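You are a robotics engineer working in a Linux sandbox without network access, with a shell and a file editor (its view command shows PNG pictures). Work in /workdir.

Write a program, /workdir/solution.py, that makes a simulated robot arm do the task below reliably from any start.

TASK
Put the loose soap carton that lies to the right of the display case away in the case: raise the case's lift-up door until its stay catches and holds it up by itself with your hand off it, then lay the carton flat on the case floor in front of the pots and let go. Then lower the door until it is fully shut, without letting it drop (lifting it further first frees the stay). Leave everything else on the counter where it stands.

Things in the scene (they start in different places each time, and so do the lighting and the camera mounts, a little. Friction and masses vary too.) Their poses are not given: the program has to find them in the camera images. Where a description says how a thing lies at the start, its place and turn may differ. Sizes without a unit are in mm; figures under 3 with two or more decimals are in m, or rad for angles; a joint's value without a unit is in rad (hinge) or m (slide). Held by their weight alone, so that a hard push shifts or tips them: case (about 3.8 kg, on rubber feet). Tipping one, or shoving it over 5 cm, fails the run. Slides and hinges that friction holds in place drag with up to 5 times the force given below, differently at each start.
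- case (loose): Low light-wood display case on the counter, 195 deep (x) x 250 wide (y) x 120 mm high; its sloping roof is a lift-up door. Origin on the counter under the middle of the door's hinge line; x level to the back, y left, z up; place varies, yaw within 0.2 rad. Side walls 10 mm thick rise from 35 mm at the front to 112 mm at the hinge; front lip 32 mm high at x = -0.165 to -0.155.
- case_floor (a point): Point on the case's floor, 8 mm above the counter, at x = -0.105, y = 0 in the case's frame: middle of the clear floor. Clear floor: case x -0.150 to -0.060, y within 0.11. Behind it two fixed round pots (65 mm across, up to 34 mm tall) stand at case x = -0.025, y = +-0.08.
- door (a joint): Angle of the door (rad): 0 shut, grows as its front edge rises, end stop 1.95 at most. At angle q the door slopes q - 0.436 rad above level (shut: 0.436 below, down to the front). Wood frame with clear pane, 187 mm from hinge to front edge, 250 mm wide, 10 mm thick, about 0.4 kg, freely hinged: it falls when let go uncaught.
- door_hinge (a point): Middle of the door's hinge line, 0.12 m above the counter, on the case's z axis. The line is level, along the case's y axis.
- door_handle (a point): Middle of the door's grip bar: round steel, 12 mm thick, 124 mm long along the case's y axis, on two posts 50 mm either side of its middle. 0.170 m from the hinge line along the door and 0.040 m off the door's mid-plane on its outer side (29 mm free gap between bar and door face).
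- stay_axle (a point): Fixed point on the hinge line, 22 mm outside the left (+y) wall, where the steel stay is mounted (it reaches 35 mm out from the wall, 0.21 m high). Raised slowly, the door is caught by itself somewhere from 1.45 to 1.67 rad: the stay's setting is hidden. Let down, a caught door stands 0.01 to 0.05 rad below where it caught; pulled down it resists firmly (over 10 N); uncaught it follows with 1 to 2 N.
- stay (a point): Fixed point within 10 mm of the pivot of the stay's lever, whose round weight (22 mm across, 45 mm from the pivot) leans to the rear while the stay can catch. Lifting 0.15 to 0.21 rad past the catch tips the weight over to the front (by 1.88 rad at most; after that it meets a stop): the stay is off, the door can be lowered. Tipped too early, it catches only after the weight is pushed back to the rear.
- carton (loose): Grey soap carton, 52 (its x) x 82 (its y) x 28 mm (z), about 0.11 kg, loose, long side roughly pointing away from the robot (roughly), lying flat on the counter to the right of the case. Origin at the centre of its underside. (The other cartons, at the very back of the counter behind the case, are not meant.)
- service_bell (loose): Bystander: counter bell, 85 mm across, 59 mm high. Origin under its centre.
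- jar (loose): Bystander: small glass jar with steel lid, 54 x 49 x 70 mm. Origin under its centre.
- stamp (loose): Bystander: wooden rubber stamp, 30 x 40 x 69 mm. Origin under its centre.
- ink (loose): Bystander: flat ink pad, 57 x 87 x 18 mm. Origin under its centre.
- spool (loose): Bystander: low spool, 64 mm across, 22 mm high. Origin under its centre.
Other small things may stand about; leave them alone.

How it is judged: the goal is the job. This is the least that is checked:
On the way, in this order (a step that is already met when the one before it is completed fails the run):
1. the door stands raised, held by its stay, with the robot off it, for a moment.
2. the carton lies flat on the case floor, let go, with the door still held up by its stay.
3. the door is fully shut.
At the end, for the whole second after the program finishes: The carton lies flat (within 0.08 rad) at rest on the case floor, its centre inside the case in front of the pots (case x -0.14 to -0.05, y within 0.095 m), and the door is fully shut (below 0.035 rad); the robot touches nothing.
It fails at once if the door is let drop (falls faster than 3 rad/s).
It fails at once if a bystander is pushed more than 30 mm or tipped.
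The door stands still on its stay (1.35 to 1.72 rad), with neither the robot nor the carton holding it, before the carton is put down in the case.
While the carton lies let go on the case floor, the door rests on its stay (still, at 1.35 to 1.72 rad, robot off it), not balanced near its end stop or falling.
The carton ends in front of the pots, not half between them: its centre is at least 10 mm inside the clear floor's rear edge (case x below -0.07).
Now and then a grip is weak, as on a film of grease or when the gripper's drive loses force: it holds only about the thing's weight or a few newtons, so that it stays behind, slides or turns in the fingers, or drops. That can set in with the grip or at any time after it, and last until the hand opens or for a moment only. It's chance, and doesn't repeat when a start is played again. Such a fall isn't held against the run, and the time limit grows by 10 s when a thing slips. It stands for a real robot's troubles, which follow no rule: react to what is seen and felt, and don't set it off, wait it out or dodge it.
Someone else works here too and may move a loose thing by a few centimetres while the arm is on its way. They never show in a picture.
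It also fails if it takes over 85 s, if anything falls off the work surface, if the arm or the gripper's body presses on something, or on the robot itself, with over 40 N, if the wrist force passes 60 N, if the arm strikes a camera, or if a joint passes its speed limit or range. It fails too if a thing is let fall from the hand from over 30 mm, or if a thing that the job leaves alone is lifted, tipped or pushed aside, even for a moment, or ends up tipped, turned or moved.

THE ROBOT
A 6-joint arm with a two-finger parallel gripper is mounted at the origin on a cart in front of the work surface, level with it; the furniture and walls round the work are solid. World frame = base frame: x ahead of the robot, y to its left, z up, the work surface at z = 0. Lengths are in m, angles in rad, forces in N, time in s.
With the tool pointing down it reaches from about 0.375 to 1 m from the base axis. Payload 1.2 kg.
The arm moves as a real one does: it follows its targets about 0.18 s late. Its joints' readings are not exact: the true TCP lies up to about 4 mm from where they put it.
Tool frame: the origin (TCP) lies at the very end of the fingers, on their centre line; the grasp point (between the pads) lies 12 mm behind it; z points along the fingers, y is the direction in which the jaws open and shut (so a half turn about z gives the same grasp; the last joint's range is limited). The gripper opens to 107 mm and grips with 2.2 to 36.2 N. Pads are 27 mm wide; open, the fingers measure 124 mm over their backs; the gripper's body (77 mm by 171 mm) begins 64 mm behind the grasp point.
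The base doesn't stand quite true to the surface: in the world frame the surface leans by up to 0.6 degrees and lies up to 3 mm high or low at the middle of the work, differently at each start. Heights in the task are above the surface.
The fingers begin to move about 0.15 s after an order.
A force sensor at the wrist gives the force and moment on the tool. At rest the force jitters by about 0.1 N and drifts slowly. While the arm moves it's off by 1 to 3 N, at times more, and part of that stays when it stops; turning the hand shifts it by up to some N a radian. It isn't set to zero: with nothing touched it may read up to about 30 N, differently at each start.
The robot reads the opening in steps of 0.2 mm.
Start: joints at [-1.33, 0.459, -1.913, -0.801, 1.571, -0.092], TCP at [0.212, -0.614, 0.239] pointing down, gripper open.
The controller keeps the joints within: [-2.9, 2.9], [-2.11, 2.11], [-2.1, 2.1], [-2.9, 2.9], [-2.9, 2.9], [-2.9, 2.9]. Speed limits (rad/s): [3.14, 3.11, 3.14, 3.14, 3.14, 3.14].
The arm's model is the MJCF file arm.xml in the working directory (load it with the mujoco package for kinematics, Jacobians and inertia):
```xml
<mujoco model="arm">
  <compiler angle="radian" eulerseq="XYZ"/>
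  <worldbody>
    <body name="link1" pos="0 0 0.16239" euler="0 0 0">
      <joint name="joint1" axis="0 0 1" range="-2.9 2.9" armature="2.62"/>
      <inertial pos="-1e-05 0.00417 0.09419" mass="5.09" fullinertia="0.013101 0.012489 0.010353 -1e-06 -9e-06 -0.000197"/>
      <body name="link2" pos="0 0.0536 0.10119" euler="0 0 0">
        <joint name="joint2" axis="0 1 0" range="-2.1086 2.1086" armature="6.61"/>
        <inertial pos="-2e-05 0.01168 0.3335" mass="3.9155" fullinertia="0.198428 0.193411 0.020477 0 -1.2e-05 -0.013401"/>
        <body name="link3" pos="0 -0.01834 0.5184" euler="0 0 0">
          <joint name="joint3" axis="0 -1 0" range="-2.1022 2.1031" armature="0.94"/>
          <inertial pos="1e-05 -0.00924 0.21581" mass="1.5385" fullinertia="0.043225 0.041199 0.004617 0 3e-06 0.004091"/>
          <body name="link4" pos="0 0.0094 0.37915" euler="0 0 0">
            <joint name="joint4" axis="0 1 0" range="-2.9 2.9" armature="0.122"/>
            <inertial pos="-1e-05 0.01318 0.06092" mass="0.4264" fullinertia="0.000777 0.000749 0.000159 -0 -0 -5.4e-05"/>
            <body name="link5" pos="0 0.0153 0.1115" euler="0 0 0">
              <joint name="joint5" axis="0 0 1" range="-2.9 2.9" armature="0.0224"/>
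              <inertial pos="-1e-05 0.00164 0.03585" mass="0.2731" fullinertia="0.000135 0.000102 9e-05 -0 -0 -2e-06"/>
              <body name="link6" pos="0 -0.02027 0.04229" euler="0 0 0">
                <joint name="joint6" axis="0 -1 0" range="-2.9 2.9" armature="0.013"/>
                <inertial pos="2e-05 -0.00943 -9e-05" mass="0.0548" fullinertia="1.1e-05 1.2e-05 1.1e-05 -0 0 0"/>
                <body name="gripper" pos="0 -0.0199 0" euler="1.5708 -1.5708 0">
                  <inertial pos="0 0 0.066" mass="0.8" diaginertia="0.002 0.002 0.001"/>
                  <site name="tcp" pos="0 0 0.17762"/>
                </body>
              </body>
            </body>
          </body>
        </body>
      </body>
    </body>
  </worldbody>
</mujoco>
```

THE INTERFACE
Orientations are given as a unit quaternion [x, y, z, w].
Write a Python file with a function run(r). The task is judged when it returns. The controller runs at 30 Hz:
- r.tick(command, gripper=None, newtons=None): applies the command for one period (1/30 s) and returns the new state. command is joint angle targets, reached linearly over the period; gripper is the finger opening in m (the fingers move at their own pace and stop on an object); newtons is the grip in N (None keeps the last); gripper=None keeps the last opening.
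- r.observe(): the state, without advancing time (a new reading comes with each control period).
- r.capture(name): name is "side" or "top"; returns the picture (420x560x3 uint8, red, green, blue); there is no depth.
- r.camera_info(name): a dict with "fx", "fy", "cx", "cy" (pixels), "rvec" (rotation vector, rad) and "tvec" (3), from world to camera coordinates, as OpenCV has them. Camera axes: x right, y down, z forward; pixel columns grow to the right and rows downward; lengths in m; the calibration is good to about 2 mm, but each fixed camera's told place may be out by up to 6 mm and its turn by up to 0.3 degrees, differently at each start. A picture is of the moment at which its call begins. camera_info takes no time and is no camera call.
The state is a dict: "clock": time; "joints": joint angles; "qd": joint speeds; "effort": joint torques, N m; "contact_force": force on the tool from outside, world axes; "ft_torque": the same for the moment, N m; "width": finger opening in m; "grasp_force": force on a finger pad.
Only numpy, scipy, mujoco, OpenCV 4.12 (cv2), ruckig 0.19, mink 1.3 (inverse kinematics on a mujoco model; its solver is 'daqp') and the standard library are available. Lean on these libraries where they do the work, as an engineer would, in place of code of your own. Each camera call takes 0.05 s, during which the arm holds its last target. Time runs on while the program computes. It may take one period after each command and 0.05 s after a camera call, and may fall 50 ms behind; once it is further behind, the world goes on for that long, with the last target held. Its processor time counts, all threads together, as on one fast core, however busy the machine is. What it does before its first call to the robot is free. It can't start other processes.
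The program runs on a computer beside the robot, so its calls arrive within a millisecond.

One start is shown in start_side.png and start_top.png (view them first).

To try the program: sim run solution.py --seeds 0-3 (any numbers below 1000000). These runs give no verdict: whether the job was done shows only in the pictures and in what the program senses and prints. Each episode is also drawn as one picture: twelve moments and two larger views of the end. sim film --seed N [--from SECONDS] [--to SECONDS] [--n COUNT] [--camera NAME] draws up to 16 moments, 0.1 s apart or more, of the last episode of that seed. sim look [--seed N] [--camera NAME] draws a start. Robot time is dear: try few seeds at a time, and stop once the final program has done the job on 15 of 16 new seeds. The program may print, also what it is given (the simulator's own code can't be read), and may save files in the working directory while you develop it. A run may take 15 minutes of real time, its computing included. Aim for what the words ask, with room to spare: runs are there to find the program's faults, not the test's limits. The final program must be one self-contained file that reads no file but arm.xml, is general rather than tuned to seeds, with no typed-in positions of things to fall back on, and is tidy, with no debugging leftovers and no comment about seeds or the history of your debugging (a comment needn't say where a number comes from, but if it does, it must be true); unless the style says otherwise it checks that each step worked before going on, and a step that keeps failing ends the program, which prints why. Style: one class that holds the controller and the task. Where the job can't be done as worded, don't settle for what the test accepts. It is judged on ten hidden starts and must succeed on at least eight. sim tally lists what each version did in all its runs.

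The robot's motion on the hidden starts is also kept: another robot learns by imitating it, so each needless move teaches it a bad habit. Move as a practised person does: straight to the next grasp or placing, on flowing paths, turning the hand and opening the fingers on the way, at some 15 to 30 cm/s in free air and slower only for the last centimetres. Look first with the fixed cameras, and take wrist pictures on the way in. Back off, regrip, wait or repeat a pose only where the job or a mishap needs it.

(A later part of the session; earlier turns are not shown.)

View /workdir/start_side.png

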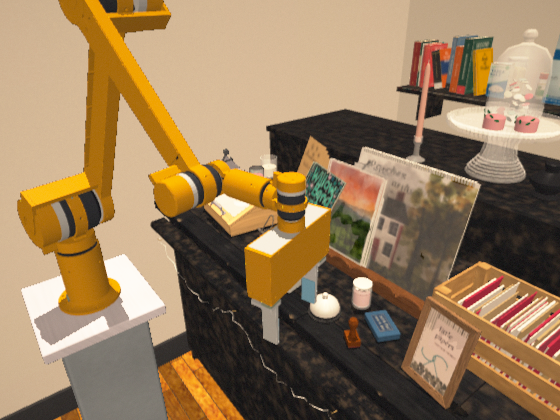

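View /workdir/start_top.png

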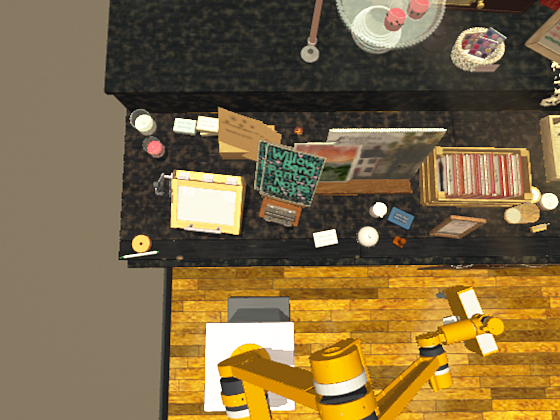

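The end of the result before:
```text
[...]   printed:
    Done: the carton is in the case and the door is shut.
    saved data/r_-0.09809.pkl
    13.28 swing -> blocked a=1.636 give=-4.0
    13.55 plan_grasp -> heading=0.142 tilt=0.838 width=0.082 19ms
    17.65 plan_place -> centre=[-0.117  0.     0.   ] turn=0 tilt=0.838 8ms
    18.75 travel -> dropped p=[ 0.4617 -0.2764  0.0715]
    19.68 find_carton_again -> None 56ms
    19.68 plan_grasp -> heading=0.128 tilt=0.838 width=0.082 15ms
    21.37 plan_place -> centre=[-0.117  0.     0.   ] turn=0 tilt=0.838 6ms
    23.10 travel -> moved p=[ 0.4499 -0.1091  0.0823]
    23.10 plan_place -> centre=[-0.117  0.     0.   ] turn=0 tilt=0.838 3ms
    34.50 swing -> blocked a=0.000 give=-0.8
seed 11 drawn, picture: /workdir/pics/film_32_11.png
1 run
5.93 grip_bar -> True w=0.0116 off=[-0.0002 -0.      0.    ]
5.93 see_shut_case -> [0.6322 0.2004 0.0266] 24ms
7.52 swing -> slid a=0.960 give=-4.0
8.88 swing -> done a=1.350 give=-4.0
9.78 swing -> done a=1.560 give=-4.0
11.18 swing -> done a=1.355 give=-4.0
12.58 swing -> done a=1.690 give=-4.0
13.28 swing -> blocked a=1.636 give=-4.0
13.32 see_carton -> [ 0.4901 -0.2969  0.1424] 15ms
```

```bash
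cd /workdir; grep see_open data/l_-0.09809.txt; cat > dev/b.py <<'E'
from chk import *
for f in sorted(glob.glob('data/r_*'),key=os.path.getmtime):
    D,T,view=replay(f);S=[i for i,p in enumerate(D['pics']) if p[0]=='side']
    if len(S)<3: continue
    view(-2);a=T.look_at_shut_case();T.case=a;fe=T.find_edges;o=[];last=[0]
    def spy(v,p,e,r): x=fe(v,p,e,r);last[0]=[x[2][:20].sum(),x[2][20:30].sum(),x[2][30:].sum()];return x
    T.find_edges=spy
    for i in range(S[0]-1,S[-2]):
        if D['pics'][i][0]=='top': b=T.see_open_case(view(i));o.append('%s %s'%(np.array(last[0]),None if b is None else ((b-a)*1e3).round(0)))
    print(f,*o,sep=' | ')
print(a)
E
python dev/b.py
```

```text
23.10 see_open_case -> [0.6415 0.2007 0.0204] 10ms
data/r_-0.08383.pkl | [10 10  0] [-1.  0. -7.] | [20 10 10] [ -1.   1. -10.] | [20 10 10] [ -1.   1. -10.]
data/r_-0.08953.pkl | [14 10  0] [ 0.  1. -1.] | [17  6 10] [ 0.  1. -4.] | [20 10 10] [ 0.  1. -2.]
data/r_-0.08777.pkl | [13 10  0] [-1.  1. -6.] | [20  9 10] [-1.  2. -1.] | [19  9 10] [-1.  2. -1.]
data/r_-0.08598.pkl | [13 10  0] [ 1.  0. -5.] | [20 10 10] [ 1.  1. -3.] | [20 10 10] [ 1.  1. -3.]
data/r_-0.08693.pkl | [14 10  0] [-1.  2.  6.] | [20 10 10] [-1.  3.  8.] | [20 10 10] [-1.  3.  8.]
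data/r_-0.07753.pkl | [11 10  0] [  1.   0. -19.] | [20  9 10] [ 0.  2. -3.] | [20 10 10] [ 0.  2. -4.]
data/r_-0.11714.pkl | [12 10  0] [  1.   0. -36.] | [20 10 10] [-0.  2. -2.] | [16 10 10] [-1.  1. -6.]
data/r_-0.11149.pkl | [13 10  0] [  0.   2. -21.] | [20 10 10] [-1.  3. -5.] | [20 10 10] [-1.  3. -5.]
data/r_-0.09031.pkl | [11 10  0] [-0.  0. -2.] | [20 10 10] [-1.  2.  1.] | [20 10 10] [-1.  2.  1.]
data/r_-0.08331.pkl | [10 10  0] [ 0. 13. -4.] | [20 10 10] [0. 3. 4.] | [20 10 10] [0. 3. 4.]
data/r_-0.10007.pkl | [14 10  0] [-1.  1. -1.] | [20 10 10] [-1.  2.  3.] | [20 10 10] [-1.  2.  3.]
data/r_-0.11427.pkl | [14 10  0] [-0. -0. -8.] | [19 10 10] [-1.  1. -3.] | [ 0 10 10] None | [18  8 10] [-1.  1. -4.]
data/r_-0.07516.pkl | [14 10  0] [-2.  0. -1.] | [20 10 10] [-2.  1.  0.] | [ 0  6 10] None | [ 7  7 10] [-3.  1. -3.]
data/r_-0.09809.pkl | [13 10  0] [ 0. -0. -3.] | [20 10 10] [ 0.  1. -3.] | [20 10 10] [ 0.  1. -2.]
[0.6413 0.2001 0.0227]
```

```bash
cd /workdir; cat > /tmp/e.py <<'E'
from ed import *
sub("strain > 19","strain > 17")
sub('''            self.update_case(self.see_open_case(self.snap("top")), .005)
        raise Failure("the raised''','''            self.update_case(self.see_open_case(self.snap("top")), .015)
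        raise Failure("the raised''')
E
PYTHONPATH=dev python /tmp/e.py; awk 'length>120{print FILENAME": "FNR": "length}' solution.py; sed -n 1,300p solution.py
```

```bash
cd /workdir; sed -n '300,$p' solution.py | head -c 29500
```

```bash
cd /workdir; sed -n '/def way_to_case/,$p' solution.py
```

```text
solution.py: 205: 123
solution.py: 206: 126
solution.py: 469: 123
solution.py: 494: 127
solution.py: 513: 122
solution.py: 523: 123
solution.py: 677: 126
solution.py: 762: 139
solution.py: 836: 123
solution.py: 897: 125
solution.py: 961: 126
"""Put the soap carton away: raise the case's door onto its stay, lay the carton inside, shut the door.

The work lies so close to the base that the arm needs its wrist flipped (joint 5 negative), which puts
the joint 4 motor ahead of the hand. To keep that motor clear of the raised door, the hand leans far
back while it places the carton. The carton is picked with as much of that lean as the elbow allows
and rolled flat between the pads for the rest.

Poses of things are (x, y, yaw) on the counter. "Point" means the grasp point between the pads.
"""
import itertools
from types import SimpleNamespace

import cv2
import mujoco
import numpy as np
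from ruckig import InputParameter, Ruckig, Trajectory
from scipy.interpolate import BSpline
from scipy.optimize import brentq, least_squares
from scipy.signal import fftconvolve
from scipy.spatial.transform import Rotation

DT = 1 / 30
X, Y, Z = np.eye(3)
CUBE = np.array(list(itertools.product((-1, 1), repeat=3)), float)
ATTEMPTS = 4

# Robot
PAD_DEPTH = 0.012               # grasp point to fingertips
FINGER = 0.009                  # finger thickness
MAX_OPENING = 0.107
ELBOW_LIMIT = 2.09
JOINT_SPEED = 1.5
CRUISE = 0.28
BUMP_FORCE = 8.0
CART_TOP = (0.150, 0.160)       # half sizes of the white plate the arm is bolted to
WRIST = ("forearm", "motor", "wrist")
HAND = ("palm", "lug", "fingers")

# Case
HINGE_HEIGHT = 0.12
DOOR_SLOPE = 0.436
BAR = (0.170, 0.040)            # along the door, off the door
FLOOR_HEIGHT = 0.008
LIP_X = -0.155
POT_X, POT_YS, POT_RADIUS, POT_TOP = -0.025, (-0.08, 0.08), 0.0325, 0.042

# Working the door
DOOR_TILT = np.radians(30)      # the hand keeps this lean while the bar turns between the pads
BAR_WIDTH = 0.012
BAR_DEPTH = 0.003               # the bar lies this far behind the grasp point
BAR_OPENING = 0.032             # lets a finger pass between the bar and the raised door
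BAR_GRIP = 12.0
CATCH_TRIES = (1.56, 1.69, 1.76)  # no step is long enough to pass the catch and tip the weight too
LOWEST_REST = 1.40
HIGHEST_LIFT = 1.89

# Carton
CARTON = np.array([0.052, 0.082, 0.028])
GRASP_HEIGHT = 0.023
CARTON_GRIP = 22.0
LIGHT_GRIP = 4.5               # holds the weight, but lets a thing turn and slide in the pads


class Failure(Exception):
    """A step could not be done; the message says why."""


class CartonStower:
    def __init__(self, robot):
        cv2.setNumThreads(1)
        self.build_model()
        self.r = robot
        self.state = robot.observe()
        self.q = np.array(self.state["joints"])     # last joint target
        self.step = np.zeros(6)                     # its last change
        self.cameras = {name: self.read_camera(name) for name in ("top", "side")}
        self.case = self.carton = None
        self.case_offset = np.zeros(3)              # where the hand felt the case, less where it was seen
        self.side_offset = np.zeros(3)              # carton in the top camera, less in the side camera
        self.clutter = np.zeros((0, 3))
        self.angle = 0.0                            # door angle the hand is aiming at
        self.door_speed = 0.0                       # its rate, handed from one swing to the next
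        self.rest_angle = self.lifted_to = None
        self.give = 0.0                             # how far the hand has yielded along its fingers
        self.free_force = self.force                # force reading just before the bar was gripped
        self.unloaded = self.force[2]               # upward force reading a moment before a path's end

    # ------------------------------------------------------------------ geometry

    def build_model(self):
        """Add rough shapes of the arm and of a held carton to the kinematic model."""
        spec = mujoco.MjSpec.from_file("arm.xml")

        def cylinder(body, name, ends, radius):
            body.add_geom(name=name, type=mujoco.mjtGeom.mjGEOM_CYLINDER, fromto=ends, size=(radius, 0, 0))

        def box(body, name, centre, half):
            body.add_geom(name=name, type=mujoco.mjtGeom.mjGEOM_BOX, pos=centre, size=half)

        cylinder(spec.body("link2"), "upper arm", (0, .02, 0, 0, .02, .518), .04)
        cylinder(spec.body("link3"), "elbow", (0, -.03, 0, 0, .14, 0), .05)
        cylinder(spec.body("link3"), "forearm", (0, -.015, 0, 0, -.025, .379), .028)
        cylinder(spec.body("link4"), "motor", (0, -.093, 0, 0, .02, 0), .032)
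        cylinder(spec.body("link4"), "wrist", (0, .015, .03, 0, .015, .13), .027)
        cylinder(spec.body("link6"), "flange", (0, -.03, 0, 0, .062, 0), .025)
        box(spec.body("gripper"), "palm", (0, 0, .0586), (.022, .0855, .043))
        box(spec.body("gripper"), "lug", (-.039, 0, .083), (.018, .02, .018))
        box(spec.body("gripper"), "fingers", (0, 0, .1396), (.0135, .062, .038))
        box(spec.body("gripper"), "load", (0, 0, .17), CARTON / 2)
        self.model = spec.compile()
        self.model.geom_sameframe[:] = 0
        self.data = mujoco.MjData(self.model)
        self.geom = {self.model.geom(i).name: i for i in range(self.model.ngeom)}

    def fk(self, q):
        self.data.qpos[:] = q
        mujoco.mj_kinematics(self.model, self.data)
        rot = self.data.site_xmat[0].reshape(3, 3).copy()
        return self.data.site_xpos[0] - PAD_DEPTH * rot[:, 2], rot

    def ik(self, point, rot):
        """Closed form, because the branch matters: elbow up, wrist flipped."""
        offset, shoulder, upper, fore, link, hand = .05996, .26358, .5184, .37915, .15379, .21779
        wrist = point - (hand - PAD_DEPTH) * rot[:, 2]
        reach = np.sqrt(max(wrist[0] ** 2 + wrist[1] ** 2 - offset ** 2, 0))
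        q1 = np.arctan2(wrist[1], wrist[0]) - np.arctan2(offset, reach)
        local = self.yaw(-q1) @ rot
        pitch = np.pi + np.arctan2(-local[2, 2], local[0, 2])
        axis = np.array([np.sin(pitch), 0, np.cos(pitch)])
        x, z = reach - link * axis[0], wrist[2] - shoulder - link * axis[2]
        bend = np.arccos(np.clip((x * x + z * z - upper ** 2 - fore ** 2) / (2 * upper * fore), -1, 1))
        q2 = np.arctan2(x, z) - np.arctan2(fore * np.sin(bend), upper + fore * np.cos(bend))
        return np.array([q1, q2, -bend, pitch - q2 - bend, -np.arccos(-local[1, 2]),
                         np.arctan2(-axis @ local[:, 1], axis @ local[:, 0])])

    def reachable_tilt(self, point, heading, tilt):
        """The lean nearest to `tilt` that the elbow's range allows at this point."""
        def excess(t):
            return -self.ik(point, self.hand(heading, t))[2] - ELBOW_LIMIT
        if excess(tilt) <= 0:
            return tilt
        if excess(0.0) > 0:
            raise Failure("a pose lies too close to the robot's base")
        return brentq(excess, 0.0, tilt, xtol=1e-3)

    def lean(self, point, heading, tilt, roll=0.0):
        return self.ik(point, self.hand(heading, self.reachable_tilt(point, heading, tilt), roll))

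    @staticmethod
    def yaw(angle):
        c, s = np.cos(angle), np.sin(angle)
        return np.array([[c, -s, 0], [s, c, 0], [0, 0, 1]])

    def hand(self, heading, tilt, roll=0.0):
        """Fingers `tilt` off straight down, towards `heading`; at roll 0 the jaws shut level."""
        c, s = np.cos(tilt), np.sin(tilt)
        return self.yaw(heading) @ np.array([[-c, 0, s], [0, 1, 0], [-s, 0, -c]]) @ self.yaw(roll)

    def to_world(self, pose, points):
        return np.asarray(points) @ self.yaw(pose[2]).T + (pose[0], pose[1], 0)

    def to_local(self, pose, points):
        return (np.asarray(points) - (pose[0], pose[1], 0)) @ self.yaw(pose[2])

    @staticmethod
    def door_point(along, off, y=0.0, angle=0.0):
        c, s = np.cos(angle - DOOR_SLOPE), np.sin(angle - DOOR_SLOPE)
        return np.array([-along * c + off * s, y, HINGE_HEIGHT + along * s + off * c])

    def shape_hand(self, grasp):
        """Give the model's fingers this grasp's opening and put the carton between them."""
        self.model.geom_size[self.geom["fingers"], 1] = grasp.opening / 2 + FINGER
        load, into_hand = self.model.geom("load"), self.hand(0, grasp.tilt).T
        load.size[:] = grasp.length / 2, grasp.width / 2, CARTON[2] / 2
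        load.pos[:] = (self.model.site_pos[0] - PAD_DEPTH * Z
                       + into_hand @ (grasp.shift, 0, CARTON[2] / 2 - GRASP_HEIGHT))
        mujoco.mju_mat2Quat(load.quat, into_hand.flatten())

    def gap(self, parts, points):
        """Least signed distance (at most 5 cm) from points to the shapes, at the joints last given to fk."""
        least = .05
        for i in (self.geom[part] for part in parts):
            local = (points - self.data.geom_xpos[i]) @ self.data.geom_xmat[i].reshape(3, 3)
            size = self.model.geom_size[i]
            if self.model.geom_type[i] == mujoco.mjtGeom.mjGEOM_BOX:
                beyond = abs(local.T) - size[:, None]
            else:
                beyond = np.array([np.hypot(local[:, 0], local[:, 1]) - size[0], abs(local[:, 2]) - size[1]])
            distance = np.sqrt((np.maximum(beyond, 0) ** 2).sum(0)) + np.minimum(beyond.max(0), 0)
            least = distance.min(initial=least)
        return least

    def case_outline(self):
        """Points along the open case's edges: its lip, its walls and pots, and its raised door."""
        def lines(*chains):
            pairs = [(np.array(a), np.array(b)) for chain in chains for a, b in zip(chain, chain[1:])]
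            points = [np.linspace(a, b, int(np.linalg.norm(b - a) / .003) + 2) for a, b in pairs]
            return self.to_world(self.case, np.vstack(points))
        ring = [(POT_X - POT_RADIUS * np.sin(a), POT_RADIUS * np.cos(a), POT_TOP) for a in np.linspace(0, np.pi, 9)]
        frame = ((.04, -.125), (.187, -.125), (.187, .125), (.04, .125))
        return SimpleNamespace(
            lip=lines(*[[(x, -.125, .032), (x, .125, .032)] for x in (LIP_X, LIP_X - .01)]),
            walls=lines(*[[(-.165, y, .035), (0, y, .112)] for y in (-.125, -.115, .115)],
                        *[list(ring + y * Y) for y in POT_YS]),
            door=lines(*[[self.door_point(along, off, y, self.rest_angle) for along, y in frame] for off in (-.005, .005)],
                       *[[self.door_point(along, -.005, y, self.rest_angle) for y in (-.125, .125)] for along in (.08, .13)]))

    # ------------------------------------------------------------------ motion

    def tick(self, q=None, width=None, newtons=None):
        q = self.q if q is None else np.array(q)
        self.step, self.q = q - self.q, q
        self.state = self.r.tick(q, width, newtons)

    def wait(self, seconds, width=None, newtons=None):
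        for _ in range(round(seconds / DT)):
            self.tick(None, width, newtons)

    def halt(self):
        """Stop where the arm is, not where its target has run ahead to."""
        self.tick(self.state["joints"])
        self.tick()

    @property
    def force(self):
        return np.array(self.state["contact_force"])

    @property
    def point(self):
        return self.fk(self.state["joints"])[0]

    @staticmethod
    def ramp(start, end, speed, accel, v_start=0.0, v_end=0.0):
        """A jerk-limited move of one number, sampled at the control rate."""
        move, profile = InputParameter(1), Trajectory(1)
        move.current_position, move.current_velocity = [start], [v_start]
        move.target_position, move.target_velocity = [end], [v_end]
        move.max_velocity, move.max_acceleration, move.max_jerk = [speed], [accel], [8 * accel]
        Ruckig(1).calculate(move, profile)
        times = np.linspace(0, profile.duration, max(2, round(profile.duration / DT) + 1))[1:]
        return np.array([profile.at_time(t)[0][0] for t in times])

    @staticmethod
    def spline(corners):
        """A curve that rounds the corners of a joint-space polygon, so it keeps within joint ranges."""
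        corners = np.array(corners)
        degree = min(2, len(corners) - 1)
        knots = np.r_[[0] * degree, np.linspace(0, 1, len(corners) - degree + 1), [1] * degree]
        return BSpline(knots, corners, degree)

    def timed_path(self, corners, arrive, careful, through):
        """Joint targets along a spline that carries on from the present motion and slows for bends."""
        speed_now = np.linalg.norm(self.fk(self.q + self.step)[0] - self.fk(self.q)[0]) / DT
        moving = speed_now > .02
        curve = self.spline([self.q] + [self.q + 2 * self.step] * int(moving) + list(corners))
        u = np.linspace(0, 1, 120)
        joints = curve(u)
        moves = np.diff([self.fk(q)[0] for q in joints], axis=0)
        steps = np.linalg.norm(moves, axis=1) + 1e-7
        done = np.cumsum(steps) - steps / 2
        bend = np.linalg.norm(np.gradient(moves / steps[:, None], axis=0), axis=1) / steps
        pace = np.maximum(np.sqrt(bend / .9), abs(np.diff(joints, axis=0)).max(1) / JOINT_SPEED / steps)
        limit = np.minimum(CRUISE, 1 / pace)
        limit = np.sqrt((limit ** 2 + 2 * .7 * abs(done - done[:, None])).min(1))
        limit = np.minimum(limit, (speed_now if moving else .08) + 4 * done)
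        limit = np.minimum(limit, arrive + 4.5 * np.maximum(steps.sum() - done - careful, 0))
        times = np.r_[0, np.cumsum(steps / limit)]
        return curve(np.interp(self.ramp(0, times[-1], 1, 5, float(moving), float(through)), times, u))

    def travel(self, corners, arrive=.05, careful=.0, through=False, width=None, after=.0, looks=(), look=None,
               holding=None):
        """Follow a path. Returns "done", "bumped", "dropped", or "moved" when `look` says so.

        The last `careful` metres are taken at the speed `arrive`, which is kept at the end if `through`.
        The opening `width` is ordered `after` metres from the start; `holding` is the width of a held thing.
        `look` is called at the distances from the end listed in `looks`, which it uses up.
        """
        joints = self.timed_path(corners, arrive, careful, through)
        points = np.array([self.fk(q)[0] for q in joints])
        recent, unloading = [self.force], 0 if self.step.any() else 10     # ticks in which an old contact may let go
        for i, (q, point) in enumerate(zip(joints, points)):
            self.tick(q, width if np.linalg.norm(point - points[0]) >= after else None)
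            recent = (recent[-12:] if i >= unloading else []) + [self.force]
            self.unloaded = recent[0][2]
            if holding and self.slipped_out(holding):
                self.brake()
                return "dropped"
            if np.linalg.norm(recent[-1] - recent[0]) > BUMP_FORCE:
                self.halt()
                return "bumped"
            if looks and np.linalg.norm(points[-1] - point) < looks[0]:
                looks.pop(0)
                if look():
                    return "moved"
        if not through:
            self.step = np.zeros(6)
        return "done"

    def brake(self):
        for _ in range(7):
```

```text
        for _ in range(7):
            self.tick(self.q + .7 * self.step)
        self.tick()

    def creep(self, points, rot, limit, holding):
        """Step through close points until the upward force reaches `limit` or the held thing slips out."""
        for point in points:
            self.tick(self.ik(point, rot))
            if self.force[2] > limit or self.slipped_out(holding):
                self.halt()
                break
        self.step = np.zeros(6)

    def slipped_out(self, width):
        return self.state["width"] < width - .007

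    def open_jaws(self, width):
        for _ in range(20):
            self.tick(None, width)
            if self.state["width"] > width - .008:
                break

    # ------------------------------------------------------------------ vision

    def read_camera(self, name):
        info = self.r.camera_info(name)
        rot = Rotation.from_rotvec(info["rvec"]).as_matrix()
        return SimpleNamespace(rot=rot, eye=-rot.T @ info["tvec"], focus=np.array([info["fx"], info["fy"]]),
                               centre=np.array([info["cx"], info["cy"]]))

    @staticmethod
    def project(camera, points):
        local = (np.asarray(points) - camera.eye) @ camera.rot.T
        return camera.focus * local[..., :2] / local[..., 2:] + camera.centre

    @staticmethod
    def unproject(camera, pixels, height):
        flat = (pixels - camera.centre) / camera.focus
        rays = flat @ camera.rot[:2] + camera.rot[2]
        return camera.eye + rays * (height - camera.eye[2]) / rays[..., 2:]

    @staticmethod
    def fill_hull(mask, pixels, value):
        cv2.fillConvexPoly(mask, cv2.convexHull(pixels.round().astype(np.int32)), value)

    def snap(self, name):
        """A picture, with a mask of the pixels that the arm does not cover."""
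        camera, image = self.cameras[name], self.r.capture(name)
        free = np.ones(image.shape[:2], np.uint8)
        self.fk(self.state["joints"])
        for i in (self.geom[part] for part in ("upper arm", "elbow", "flange") + WRIST + HAND):
            size = self.model.geom_size[i]
            half = size if size[2] else size[[0, 0, 1]]
            corners = (CUBE * (half + .004)) @ self.data.geom_xmat[i].reshape(3, 3).T + self.data.geom_xpos[i]
            self.fill_hull(free, self.project(camera, corners), 0)
        return SimpleNamespace(camera=camera, image=image, free=free)

    @staticmethod
    def edge(start, end, outward, channel, count=10):
        """Samples of a straight edge that darkens outward: rows of point, direction, outward, colour channel."""
        start, end = np.array(start, float), np.array(end, float)
        points = start + np.linspace(.1, .9, count)[:, None] * (end - start)
        return np.c_[points, np.tile([*(end - start), *outward, channel], (count, 1))]

    def find_edges(self, view, pose, edges, reach):
        """Sub-pixel places and normals of the edge samples; which are in sight, and which were found."""
        world, turn = self.to_world(pose, edges[:, :3]), self.yaw(pose[2]).T
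        pixels = self.project(view.camera, world)
        normal = (self.project(view.camera, world + .01 * edges[:, 3:6] @ turn) - pixels)[:, ::-1] * (1, -1)
        outward = self.project(view.camera, world + .001 * edges[:, 6:9] @ turn) - pixels
        normal *= (np.sign((normal * outward).sum(1)) / np.linalg.norm(normal, axis=1))[:, None]
        offsets = np.arange(-reach - 1, reach + 1.01, .25)
        grid = (pixels[:, None] + offsets[:, None] * normal[:, None]).astype(np.float32)
        in_sight = cv2.remap(view.free, grid, None, cv2.INTER_NEAREST).all(1)
        profile = cv2.remap(view.image, grid, None, cv2.INTER_LINEAR).astype(float)
        profile = profile[np.arange(len(edges)), :, edges[:, 9].astype(int)]
        drop, offsets = profile[:, :-8] - profile[:, 8:], offsets[4:-4]
        contrast = drop.max(1)
        near = abs(offsets - offsets[drop.argmax(1)][:, None]) < 1.5
        weight = np.clip(drop - .7 * contrast[:, None], 0, None) * near + 1e-9
        pixels += (weight @ offsets / weight.sum(1))[:, None] * normal
        return pixels, normal, in_sight, in_sight & (contrast > 25)

    def fit_edges(self, view, pose, edges):
        """Refine a pose on the edges in sight; None unless they match and fix it in both directions."""
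        for reach in (3, 2):
            pixels, normal, in_sight, found = self.find_edges(view, pose, edges, reach)
            if found.sum() < 14:
                return None
            fit = least_squares(
                lambda p: ((pixels - self.project(view.camera, self.to_world(p, edges[:, :3]))) * normal).sum(1)[found],
                pose, loss="soft_l1", f_scale=.3, x_scale=(.003, .003, .03), ftol=1e-3)
            pose = fit.x
        agree = normal[found][abs(fit.fun) < .9]
        return pose if len(agree) > .7 * in_sight.sum() and np.linalg.eigvalsh(agree.T @ agree)[0] > 4 else None

    def match_outline(self, view, shade, corners, around, radius, yaws, allowed=None):
        """Rough pose of the convex shape `corners` whose silhouette best fits the shade function."""
        height = corners[:, 2].mean()
        anchor = self.project(view.camera, (*around[:2], height))
        hulls = [self.project(view.camera, self.to_world((*around[:2], yaw), corners)) - anchor for yaw in yaws]
        half = int(np.abs(hulls).max()) + 4
        region = self.project(view.camera, CUBE * (radius, radius, 0) + (*around[:2], height))
        size = view.free.shape[::-1]
        u0, v0 = np.clip(region.min(0) - half, 0, size).astype(int)
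        u1, v1 = np.clip(region.max(0) + half, 0, size).astype(int)
        score = (shade(view.image[v0:v1, u0:u1].astype(np.float32)) - .5) * view.free[v0:v1, u0:u1]
        places = self.unproject(view.camera, np.dstack(np.meshgrid(np.arange(u0, u1), np.arange(v0, v1))), height)
        barred = abs(places[..., :2] - around[:2]).max(2) > radius
        if allowed:
            barred |= ~allowed(places)
        best, pose = -np.inf, None
        for yaw, hull in zip(yaws, hulls):
            inside = np.zeros((2 * half + 1,) * 2, np.float32)
            self.fill_hull(inside, hull + half, 1)
            rim = cv2.dilate(inside, np.ones((5, 5))) - inside
            match = fftconvolve(score, np.flip(inside / inside.sum() - rim / rim.sum()), "same") - 9 * barred
            pixel = np.unravel_index(match.argmax(), match.shape)
            if match[pixel] > best:
                best, pose = match[pixel], np.array([*places[pixel][:2], yaw])
        return pose

    @staticmethod
    def bright(image):
        return np.clip((image[..., 0] - 90) / 50, 0, 1)

    @staticmethod
    def pale(image):
        red, blue = image[..., 0], image[..., 2]
        return np.clip((np.minimum(red, blue) - 85) / 35, 0, 1) * np.clip((blue / (red + 1) - .62) / .14, 0, 1)

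    def calibrate(self, view):
        """Correct the top camera's told pose on the cart's plate, which is centred on the robot's base."""
        a, b = CART_TOP
        edges = np.vstack([self.edge((a, -b, 0), (a, b, 0), X, 2, 20), self.edge((-a, b, 0), (a, b, 0), Y, 2, 20),
                           self.edge((-a, b / 2, 0), (-a, b, 0), -X, 2), self.edge((0, -b, 0), (a, -b, 0), -Y, 2)])
        pixels, normal, _, found = self.find_edges(view, np.zeros(3), edges, 5)
        told = view.camera

        def corrected(error):
            turn = Rotation.from_rotvec(.0025 * error[3:]).as_matrix()
            return SimpleNamespace(**{**vars(told), "eye": told.eye + .003 * error[:3], "rot": turn @ told.rot})

        def residual(error):
            return np.r_[((pixels - self.project(corrected(error), edges[:, :3])) * normal).sum(1)[found], .7 * error]

        view.camera = self.cameras["top"] = corrected(least_squares(residual, np.zeros(6), loss="soft_l1").x)

    def see_shut_case(self, view, around, radius, yaws):
        """Pose of the case from its shut door; None if no shut door is seen."""
        def door(along, y):
            return self.door_point(along, .005, y)
        down, middle = door(1, 0) - door(0, 0), -.07 * X
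        corners = np.array([p for y in (-.125, .125) for p in (door(.187, y), door(0, y), (.03, y, .12))])
        edges = np.vstack([
            self.edge(door(.187, .07), door(.187, .125), down, 1, 5),
            self.edge(door(.187, -.07), door(.187, -.125), down, 1, 5),
            self.edge(door(.09, .125), door(.187, .125), Y, 1),
            self.edge(door(0, -.125), door(.187, -.125), -Y, 1),
            self.edge((.028, -.11, .12), (.028, .11, .12), X, 1),
            self.edge(door(.028, -.103), door(.028, .103), -down, 2),
            self.edge(door(.155, -.103), door(.155, .103), down, 2),
            self.edge(door(.028, .103), door(.155, .103), Y, 2),
            self.edge(door(.028, -.103), door(.155, -.103), -Y, 2)])
        rough = self.match_outline(view, self.bright, corners - middle, self.to_world(around, middle), radius, yaws)
        return self.fit_edges(view, np.array([*self.to_world(rough, -middle)[:2], rough[2]]), edges)

    def see_open_case(self, view):
        """Pose of the open case from its lip and walls, near where it was; None if they are not seen."""
        corners = np.array([(x, y, z) for y in (-.125, .125) for x, top in ((-.165, .032), (.03, .112)) for z in (0, top)])
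        edges = np.vstack([self.edge((-.165, -.125, 0), (-.165, .125, 0), -X, 0, 20),
                           self.edge((-.165, -.125, 0), (0, -.125, 0), -Y, 0),
                           self.edge((-.165, .125, .035), (-.09, .125, .07), Y, 0)])
        last = self.case - self.case_offset
        pose = self.fit_edges(view, last, edges)
        if pose is None:
            rough = self.match_outline(view, self.bright, corners, last, .05, last[2] + np.arange(-.16, .17, .08))
            pose = self.fit_edges(view, rough, edges)
        return pose

    def see_carton(self, view, around, radius, yaws, allowed=None, base=0.0):
        """Pose of the carton lying flat at height `base`; None if it is not seen."""
        corners = (CUBE + Z) * CARTON / 2 + base * Z
        pose = self.match_outline(view, self.pale, corners, around, radius, yaws, allowed)
        pixels = self.project(view.camera, self.to_world(pose, corners)).astype(np.float32)
        ring = corners[cv2.convexHull(pixels, returnPoints=False)[:, 0]]
        edges = [self.edge(a, b, (a + b) / 2 - corners.mean(0), 2, round(np.linalg.norm(b - a) / .006))
                 for a, b in zip(ring, np.roll(ring, 1, axis=0))]
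        return self.fit_edges(view, pose, np.vstack(edges))

    def search_carton(self, view, around, radius):
        """Look for the carton, at any turn, on the counter beside or in front of the case."""
        def on_counter(places):
            local = self.to_local(self.case, places)
            return ((local[..., 1] < -.14) | (local[..., 0] < -.18)) & (places[..., 0] < self.case[0]) & (places[..., 0] > .33)
        return self.see_carton(view, around, radius, np.arange(0, np.pi, .2), on_counter)

    def search_case_floor(self, view, offset):
        """Look for the carton on the case's floor, by its greyness against the wood."""
        case = self.case - offset

        def on_floor(places):
            return (abs(self.to_local(case, places)[..., :2] - (-.095, 0)) < (.04, .095)).all(-1)

        free = view.free.copy()
        lip = CUBE * (.005, .125, .016) + (-.16, 0, .016)
        wall = [(x, y, z) for y in (-.125, -.115) for x, top in ((-.165, .035), (0, .112)) for z in (0, top)]
        pots = [[(POT_X + POT_RADIUS * np.cos(a), y + POT_RADIUS * np.sin(a), z) for a in np.arange(0, 6.2, .5)
                 for z in (FLOOR_HEIGHT, POT_TOP)] for y in POT_YS]
        for corners in (lip, wall, *pots):
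            self.fill_hull(free, self.project(view.camera, self.to_world(case, corners)), 0)
        grey = (255 * self.pale(view.image.astype(np.float32))).astype(np.uint8)
        view = SimpleNamespace(camera=view.camera, image=cv2.merge([grey] * 3), free=free)
        pose = self.see_carton(view, self.to_world(case, -.095 * X), .11, np.arange(0, np.pi, .2), on_floor, FLOOR_HEIGHT)
        return None if pose is None else pose + offset

    def see_clutter(self, view):
        """Add to the clutter points: the cones of sight behind all that is not dark counter, at assumed heights."""
        cell = .005
        xs, ys = np.arange(.3, self.case[0] + .05, cell), np.arange(self.carton[1] - .25, self.case[1] - .1, cell)
        grid = np.stack(np.broadcast_arrays(xs[:, None], ys, CARTON[2]), -1)
        pixels = self.project(view.camera, grid).astype(np.float32)
        value = cv2.remap(view.image, pixels, None, cv2.INTER_LINEAR).max(2)
        light = cv2.morphologyEx((value > np.percentile(value, 25) + 60).astype(np.uint8), cv2.MORPH_OPEN, np.ones((2, 2)))
        on_counter = np.maximum.accumulate(cv2.erode(1 - light, np.ones((5, 5))), axis=0)
        case = self.to_local(self.case, grid)
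        known = ((abs(self.to_local(self.carton, grid))[..., :2] < CARTON[:2] / 2 + .01).all(2)
                 | (case[..., 1] > -.14) & (case[..., 0] > -.18))
        things = light & on_counter & cv2.remap(view.free, pixels, None, cv2.INTER_NEAREST) & ~known
        things = cv2.morphologyEx(things, cv2.MORPH_CLOSE, np.ones((3, 3)))
        cv2.drawContours(things, cv2.findContours(things, cv2.RETR_EXTERNAL, cv2.CHAIN_APPROX_SIMPLE)[0], -1, 1, -1)
        count, labels, stats, _ = cv2.connectedComponentsWithStats(things)
        depth = cv2.distanceTransform(things, cv2.DIST_L2, 3) * cell
        heights = np.zeros(things.shape)
        for i in range(1, count):
            blob, area = labels == i, stats[i, cv2.CC_STAT_AREA] * cell ** 2
            radius = np.sqrt(area / np.pi)
            if .033 < radius < .046 and depth[blob].max() > .85 * radius:     # the bell's dome
                heights[blob] = np.minimum(.02 + 1.5 * depth[blob], .06)
            elif area > 2e-4:
                heights[blob] = .072 if radius < .05 else .12
        layers, sparse = [], (np.indices(things.shape) % 2 == 0).all(0)
        for z in np.arange(.012, .125, .012):
            layer = (heights >= z - 1e-6).astype(np.uint8)
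            rim = layer > cv2.erode(layer, np.ones((3, 3)))
            layers.append(self.unproject(view.camera, pixels[rim | sparse & (layer > 0) & (heights < z + .011)], z))
        self.clutter = np.unique((np.vstack([self.clutter, *layers]) / .003).round(), axis=0) * .003

    def survey(self):
        view = self.snap("top")
        self.calibrate(view)
        self.case = self.see_shut_case(view, np.array([.7, .1, 0]), .35, np.arange(-.24, .25, .08))
        if self.case is None:
            raise Failure("the case is not to be seen")
        self.carton = self.search_carton(view, self.case[:2] - (.15, .42), .32)
        if self.carton is None:
            raise Failure("the carton is not to be seen")
        self.see_clutter(view)

    def update_case(self, seen, tolerance):
        """Take over a new sighting of the case if it differs from the last; True if so."""
        if seen is None or np.linalg.norm((seen + self.case_offset - self.case) * (1, 1, .15)) < tolerance:
            return False
        self.case = seen + self.case_offset
        return True

    def look_at_shut_case(self):
        return self.see_shut_case(self.snap("top"), self.case, .06, self.case[2] + np.array([-.14, -.07, 0, .07, .14]))

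    def look_at_carton(self):
        """The carton near its last place, from the side or else from above; None if neither shows it."""
        yaws = self.carton[2] + np.arange(-.6, .61, .2)
        for name, offset in (("side", self.side_offset), ("top", 0)):
            pose = self.see_carton(self.snap(name), self.carton - offset, .06, yaws)
            if pose is not None:
                return pose + offset
        return None

    def carton_in_case(self, pose):
        """Whether the side camera shows the carton's top face where it was laid."""
        view = self.snap("side")
        face = np.array(list(itertools.product(np.linspace(-.018, .018, 5), np.linspace(-.03, .03, 7),
                                               [FLOOR_HEIGHT + CARTON[2]])))
        u, v = self.project(view.camera, self.to_world(pose - self.side_offset, face)).round().astype(int).T
        return self.pale(view.image[v, u].astype(np.float32)).mean() > .4

    # ------------------------------------------------------------------ the door

    def bar_joints(self, angle, back=0.0):
        rot = self.hand(self.case[2], DOOR_TILT, np.pi / 2)
        bar = self.to_world(self.case, self.door_point(*BAR, angle=angle))
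        return self.ik(bar + (BAR_DEPTH + self.give - back) * rot[:, 2], rot)

    def door_axes(self, angle):
        """Unit vectors at the bar: away from the hinge, and the way it moves as the door rises."""
        x, _, z = (self.door_point(*BAR, angle=angle) - HINGE_HEIGHT * Z) / np.hypot(*BAR)
        return np.array([[x, 0, z], [z, 0, -x]]) @ self.yaw(self.case[2]).T

    def felt_angle(self):
        point, rot = self.fk(self.state["joints"])
        x, _, z = self.to_local(self.case, point - (BAR_DEPTH + self.give) * rot[:, 2])
        return np.arctan2(z - HINGE_HEIGHT, -x) + DOOR_SLOPE - np.arctan2(BAR[1], BAR[0])

    def yield_along_fingers(self, distance):
        self.give = np.clip(self.give + distance, -.004, .004)

    def grip_bar(self, angle):
        """Shut the jaws on the bar; on a shut door, yield to them until it lies midway. True if it is held."""
        _, jaw, fingers = self.hand(self.case[2], DOOR_TILT, np.pi / 2).T
        self.angle, self.free_force, settled = angle, self.force, 0
        for i in range(50):
            self.tick(self.bar_joints(angle), 0.0, BAR_GRIP)
            if i < 6:
                self.free_force = self.force
            push = (self.force - self.free_force) @ jaw
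            if angle == 0:
                shift = self.yaw(self.case[2])[:, 0] * np.sign(push) * np.clip(abs(push) - 1, 0, 6) * 6e-5
                self.case, self.case_offset = self.case + shift, self.case_offset + shift
                self.yield_along_fingers(-shift @ fingers)
            settled = settled + 1 if self.state["width"] < .014 and (angle > 0 or abs(push) < 2) else 0
            if settled > 2:
                break
        self.step = np.zeros(6)
        return .008 < self.state["width"] < .018

    def swing(self, target, speed, resistance, v_end=0.0, newtons=None):
        """Turn the door by its bar, yielding along the fingers to keep the load off the hinge.

        Returns "done"; "lost"; "slid" if the rising door's bar has slid to the fingertips; or "blocked" once the
        force against the motion has grown by `resistance`, or the stay prises weak jaws apart.
        """
        sign = np.sign(target - self.angle)
        fingers = self.hand(self.case[2], DOOR_TILT)[:, 2]
        start, narrowest = (self.force - self.free_force) @ self.door_axes(self.angle)[1], self.state["width"]
        angles = self.ramp(self.angle, target, speed, 2.5, self.door_speed, sign * v_end)
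        self.door_speed = 0.0
        for angle in np.r_[angles, [target] * (0 if v_end else 5)]:
            self.angle = angle
            self.tick(self.bar_joints(angle), 0.0, newtons)
            felt = self.felt_angle()
            axes = self.door_axes(felt)
            strain, lift = axes @ (self.force - self.free_force)
            self.yield_along_fingers(np.sign(strain) * max(abs(strain) - 2, 0) * (axes[0] @ fingers) * 5e-5)
            if self.slipped_out(BAR_WIDTH):
                self.brake()
                return "lost"
            if abs(strain) > 40:
                self.halt()
                raise Failure("the door binds in the hand")
            narrowest = min(narrowest, self.state["width"])
            prised = sign < 0 and felt > LOWEST_REST - .05 and self.state["width"] > narrowest + .004
            slid = sign > 0 and felt < LOWEST_REST - .15 and (strain > 17 or self.state["width"] < BAR_WIDTH - .002)
            if slid or prised or sign * (start - lift) > resistance:
                self.angle = felt - sign * .012
                self.tick(self.bar_joints(self.angle))
                self.step = np.zeros(6)
                return "slid" if slid else "blocked"
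        self.door_speed = sign * v_end
        return "done"

    def back_off_bar(self):
        """Open the jaws and draw the hand back along its fingers."""
        self.open_jaws(BAR_OPENING)
        point, rot = self.fk(self.q)
        self.travel([self.ik(point - .07 * rot[:, 2], rot)], arrive=.15)
        self.wait(.15)
        self.give = 0.0

    def way_to_shut_bar(self):
        """Sweep in from the right and come down along the fingers; or shift over, if the bar is between them."""
        bar, rot = self.fk(self.bar_joints(0))
        away = (self.fk(self.q)[0] - bar) @ rot
        if (abs(away) < (.025, .012, .04)).all():
            return [self.bar_joints(0)]
        if np.linalg.norm(away) < .2:
            return [self.bar_joints(0, back) for back in (.055, .03, 0)]
        beside = bar + rot @ (-.12, 0, -.09) + .03 * Z
        return [self.lean(beside, self.case[2], DOOR_TILT, np.pi / 2)] + [self.bar_joints(0, back) for back in (.085, .03, 0)]

    def reach_shut_bar(self):
        """Go to the shut door's bar, following the case if it is moved meanwhile. True on arrival."""
        looks, outcome = [.15, .04, .001], "moved"
        while outcome == "moved":
            outcome = self.travel(self.way_to_shut_bar(), careful=.02, width=.05, looks=looks,
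                                  look=lambda: self.update_case(self.look_at_shut_case(), .004))
        return outcome == "done"

    def set_door_down(self):
        """Lower the held door until it rests on the case, the last bit in a light grip. False if it slips out."""
        outcome = self.swing(.12, .9, 16, v_end=.3) if self.angle > .3 else "done"
        if outcome == "done" and self.angle > .05:
            outcome = self.swing(.025, .3, 16, v_end=.15, newtons=LIGHT_GRIP)
        if outcome == "blocked":
            raise Failure("something keeps the door from shutting")
        return outcome == "done" and self.swing(-.03, .15, 5, newtons=LIGHT_GRIP) != "lost"

    def raise_onto_stay(self):
        """Lift the held door in steps, feeling for the stay after each. False if the grip on the bar fails."""
        outcome = self.swing(LOWEST_REST - .05, .9, 14, v_end=.35)
        if outcome == "slid" and self.angle > .6:       # the bar rests on the lower finger: ease it back in
            self.wait(.3, BAR_WIDTH + .007)
            self.wait(.25, 0.0)
            outcome = self.swing(LOWEST_REST - .05, .9, 14, v_end=.35)
        lowest = LOWEST_REST - .045
        for top in CATCH_TRIES:
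            if outcome == "done":
                outcome = self.swing(top, .35, 8)
            if outcome != "done":
                break
            outcome = self.swing(lowest, .2, 4.5)
            if outcome == "blocked":
                self.rest_angle, self.lifted_to = self.angle, top
                return True
            lowest = top - .09
        if outcome != "lost":
            self.set_door_down()
        if outcome == "done":
            raise Failure("the stay does not catch the door")
        return False

    def open_door(self):
        for _ in range(ATTEMPTS):
            felt_before = self.case_offset
            if self.reach_shut_bar() and self.grip_bar(0.0):
                if self.update_case(self.look_at_shut_case(), .005):      # moved while the jaws were shutting
                    self.case, self.case_offset = self.case - self.case_offset + felt_before, felt_before
                elif self.raise_onto_stay():
                    return
            self.back_off_bar()
            seen = self.look_at_shut_case()
            if seen is None:
                raise Failure("the bar was lost and the door is not seen shut")
            self.update_case(seen, 0)
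        raise Failure("the door's bar keeps escaping the grip")

    def lower_door(self):
        """Lift the held door off its stay and lower it onto the case. False if the bar slips out."""
        top = min(self.rest_angle + .28, self.lifted_to + .23, HIGHEST_LIFT)
        for extra in (0, .03, .06):
            if self.swing(top + extra, .45, 6) == "lost":
                return False
            outcome = self.swing(self.rest_angle + .05, .45, 6, v_end=.25)
            if outcome == "done":
                outcome = self.swing(self.rest_angle - .08, .25, 5, v_end=.25)
            if outcome != "blocked":
                return outcome == "done" and self.set_door_down()
        raise Failure("the stay does not come off")

    def way_to_raised_bar(self):
        """From inside the case, out over the lip and round the door's edge; or straight from near the bar."""
        corners = [self.bar_joints(self.rest_angle + .01, back) for back in (.085, .035, 0)]
        point, rot = self.fk(self.q)
        if point[2] < .25:
            edge = self.door_point(.187, 0, 0, self.rest_angle)
            heading = np.arctan2(rot[1, 2], rot[0, 2])
            outside = self.to_world(self.case, edge + (-.095, 0, .02))
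            lift = [self.lean(np.r_[point[:2], .095], heading, np.arccos(-rot[2, 2]))] if point[2] < .08 else []
            return lift + [self.lean(outside, self.case[2], np.radians(42), np.pi / 3)] + corners
        return corners[1:]

    def shut_door(self, laid):
        for _ in range(ATTEMPTS):
            arrived = self.travel(self.way_to_raised_bar(), careful=.02, width=BAR_OPENING, after=.09 if laid is not None else 0) == "done"
            if laid is not None and arrived and not self.carton_in_case(laid):
                raise Failure("the carton is not seen where it was laid")
            laid = None
            lowered = arrived and self.grip_bar(self.rest_angle + .01) and self.lower_door()
            self.back_off_bar()
            if lowered or self.look_at_shut_case() is not None:
                return
            self.update_case(self.see_open_case(self.snap("top")), .015)
        raise Failure("the raised door's bar keeps escaping the grip")

    # ------------------------------------------------------------------ the carton

    def plan_grasp(self):
        """Choose the pair of faces and the lean: as much as the elbow and the clutter allow."""
        bearing = np.arctan2(self.carton[1], self.carton[0])
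        options, case = [], self.case_outline()
        obstacles = np.vstack([self.clutter, case.lip, case.walls])
        for turn in range(4):
            heading = (self.carton[2] + turn * np.pi / 2 + np.pi) % (2 * np.pi) - np.pi
            if abs(heading - bearing) > np.radians(75):
                continue
            length, width = CARTON[:2] if turn % 2 == 0 else CARTON[1::-1]
            shift = max(length / 2 - .03, 0)
            point = self.to_world((*self.carton[:2], heading), (-shift, 0, GRASP_HEIGHT))
            most = self.reachable_tilt(point, heading, np.radians(48))
            for tilt in np.arange(most, np.radians(10), -np.radians(7)):
                grasp = SimpleNamespace(point=point, heading=heading, tilt=tilt, length=length, width=width,
                                        shift=shift, opening=min(width + .026, MAX_OPENING))
                self.shape_hand(grasp)
                self.fk(self.ik(point, self.hand(heading, tilt)))
                gap = min(self.gap(HAND, obstacles), self.gap(WRIST, case.door))
                options.append((100 * min(gap, .014) + tilt - .5 * (heading - bearing) ** 2, gap, grasp))
                if gap > .014:
                    break
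        options = [option for option in options if option[1] > .002]
        if not options:
            raise Failure("there is no room for the hand around the carton")
        return max(options, key=lambda option: option[0])[2]

    def way_to_carton(self, grasp):
        """Come down on the carton from above; from the raised door, first draw back off the bar."""
        point = self.fk(self.q)[0]
        top = np.clip(point[2] - grasp.point[2] - .025, .05, .14)
        corners = [self.lean(grasp.point + z * Z, grasp.heading, grasp.tilt) for z in (top, .035, 0)]
        if not self.at_raised_bar():
            return corners
        clear = self.to_world(self.case, self.door_point(.187, 0, -.1, self.rest_angle) + (-.1, 0, .06))
        return [self.bar_joints(self.rest_angle, .09), self.lean(clear, self.case[2], DOOR_TILT, np.pi / 3)] + corners

    def at_raised_bar(self):
        return np.linalg.norm(self.fk(self.q)[0] - self.fk(self.bar_joints(self.rest_angle))[0]) < .02

    def carton_moved(self):
        seen = self.look_at_carton()
        if seen is None or np.linalg.norm((seen - self.carton) * (1, 1, .03)) < .0055:
            return False
        self.carton = seen
        return True

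    def pick(self):
        """Go and grip the carton. Returns the grasp, or None if the carton was missed."""
        looks, outcome = [.25, .055] if self.at_raised_bar() else [], "moved"
        while outcome == "moved":
            grasp = self.plan_grasp()
            outcome = self.travel(self.way_to_carton(grasp), arrive=.045, careful=.025, width=grasp.opening,
                                  after=.13 * self.at_raised_bar(), looks=looks, look=self.carton_moved)
        if outcome == "bumped":
            i
```

```text
    def way_to_case(self, grasp):
        """A low carry over free counter, in front of whatever stands between, and in over the lip."""
        place, case = grasp.place, self.case_outline()
        heading = self.case[2] + place.turn
        here = self.fk(self.q)[0]
        touch = self.pivot_point(grasp, place, place.tilt - grasp.tilt)
        x, y, _ = self.clutter.T
        ahead = x < max(here[0], touch[0]) + .06
        between = ahead & (y > here[1]) & (y < touch[1]) & (x < np.interp(y, (here[1], touch[1]), (here[0], touch[0])) + .06)
        obstacles = np.vstack([self.clutter[ahead & (y > here[1] - .12)], case.lip, case.walls])
        best = (-np.inf, None)
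        for room, height in ((.03, .095), (.045, .1), (.06, .105), (.045, .125), (.065, .13), (.0, .18)):
            stations = []       # x, y, z and the share of the hand's turn
            if here[2] < .05:
                stations.append((*here[:2], .065 if between.any() else height, 0))
            if between.any():
                first, last = max(y[between].min() - .06, here[1] + .01), y[between].max() + .05
                for lane_y, z, turned in ((first, height - .025, .45), (last, height, .85)):
                    lane_x = min(x[between].min() - room - grasp.length / 2 - grasp.shift,
                                 np.interp(lane_y, (here[1], touch[1]), (here[0], touch[0])))
                    if stations or lane_y > here[1] + .05:
                        stations.append((lane_x, lane_y, z, turned))
            corners = [self.lean(np.array(point), grasp.heading + turned * (heading - grasp.heading), grasp.tilt)
                       for *point, turned in stations]
            corners += [self.lean(np.r_[touch[:2], z], heading, place.tilt)
                        for z in (height + .005, touch[2] + .04, touch[2] + .018)]
            gap = np.inf
            for q in self.spline([self.q] + corners)(np.linspace(.15, .72, 18)):
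                self.fk(q)
                gap = min(gap, self.gap(("load", "fingers", "palm"), obstacles), self.gap(("motor", "lug"), case.door))
                if gap < best[0]:
                    break
            if gap > best[0]:
                best = (gap, corners)
            if gap > .012:
                break
        if best[0] < 0:
            raise Failure("there is no free way from the carton to the case")
        return best[1]

    def carry(self, grasp):
        """Take the held carton to just above its place. False if it slips out on the way."""
        looks = [.27]
        for _ in range(ATTEMPTS):
            outcome = self.travel(self.way_to_case(grasp), arrive=.04, through=True, holding=grasp.width, looks=looks,
                                  look=lambda: self.update_case(self.see_open_case(self.snap("top")), .008))
            if outcome in ("done", "dropped"):
                return outcome == "done"
            if outcome == "bumped":
                point, rot = self.fk(self.q)
                if np.linalg.norm((point - self.pivot_point(grasp, grasp.place, 0)) * (1, 1, .3)) < .018:
                    return True
                self.travel([self.ik(point + .025 * Z, rot)])
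                self.update_case(self.see_open_case(self.snap("top")), .005)
            grasp.place = self.plan_place(grasp)
        raise Failure("the hand keeps striking something while it carries the carton")

    def lay(self, grasp):
        """Set the carton down by feel, roll it flat and let go. Returns its pose, or None if it slipped out."""
        place = grasp.place
        rock = place.tilt - grasp.tilt
        touch, flat = self.pivot_point(grasp, place, rock), self.pivot_point(grasp, place, 0)
        point, rot = self.fk(self.q)
        self.tick(self.q + self.step, 0.0, LIGHT_GRIP)
        heights = np.arange(self.fk(self.q)[0][2], flat[2] - .012, -.025 * DT)[1:]
        self.creep([np.r_[point[:2], z] for z in heights], rot, self.unloaded + 2.5, grasp.width)
        if self.slipped_out(grasp.width):
            return None
        miss = self.fk(self.q)[0] - touch
        # An early touch means that the carton has slid or turned in the pads: the floor sets it right.
        if abs(rock) > .05 or miss[2] > .008:
            end = np.clip(miss, -.005, .004)
            arc = [self.pivot_point(grasp, place, rock * (1 - s)) + miss + s * (end - miss) for s in self.ramp(0, 1, 2.5, 12)]
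            self.creep(arc + arc[-1:] * 3, rot, self.unloaded + 20, grasp.width)
        self.open_jaws(min(grasp.width + .016, MAX_OPENING))
        across = np.pi / 2 if grasp.length > grasp.width else 0
        return np.array([*self.to_world(self.case, place.centre)[:2], self.case[2] + place.turn + across])

    def find_carton_again(self):
        """After a miss or a drop, lift the opening hand and look. Returns the carton's pose if it fell into place."""
        point, rot = self.fk(self.q)
        heading, tilt = np.arctan2(rot[1, 2], rot[0, 2]), np.arccos(-rot[2, 2])
        if not self.slipped_out(CARTON[0]):
            self.open_jaws(MAX_OPENING)
        above = np.r_[point[:2], max(point[2], .125)]
        aside = np.array([min(point[0], .43), point[1] + (.16 if point[1] < -.1 else -.2), .2])
        for viewpoint, radius in ((above, .12), (aside, .3)):
            self.travel([self.lean(viewpoint, heading, tilt)], arrive=.15, width=MAX_OPENING, after=.015)
            self.wait(.25, MAX_OPENING)
            for name, offset in (("top", 0), ("side", self.side_offset)):
                view = self.snap(name)
                seen = self.search_carton(view, point, radius)
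                if seen is not None:
                    self.carton = seen + offset
                    return None
                seen = self.search_case_floor(view, offset)
                if seen is not None:
                    x, y, _ = self.to_local(self.case, (*seen[:2], 0))
                    if x > -.074 or abs(y) > .092:
                        raise Failure("the carton fell into the case, but not onto the clear floor")
                    return seen
        raise Failure("the carton is not seen lying flat")

    def stow_carton(self):
        """Starts with the hand still on the raised door's bar. Returns the carton's pose in the case."""
        self.tick(None, BAR_OPENING)
        view = self.snap("top")
        seen = self.search_carton(view, self.carton, .1)
        if seen is not None:
            self.carton = seen
            self.see_clutter(view)
            seen = self.see_carton(self.snap("side"), self.carton, .03, self.carton[2:])
        if seen is not None:
            self.side_offset = self.carton - seen
        self.open_jaws(BAR_OPENING)
        for _ in range(ATTEMPTS):
            grasp = self.pick()
            laid = self.lay(grasp) if grasp and self.carry(grasp) else None
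            if laid is None:
                laid = self.find_carton_again()
            if laid is not None:
                self.give = 0.0
                return laid
        raise Failure("the carton keeps escaping the grip")

    def run(self):
        try:
            self.survey()
            self.open_door()
            self.shut_door(self.stow_carton())
            print("Done: the carton is in the case and the door is shut.")
        except Failure as reason:
            print(f"Stopped: {reason}.")


def run(r):
    CartonStower(r).run()
```

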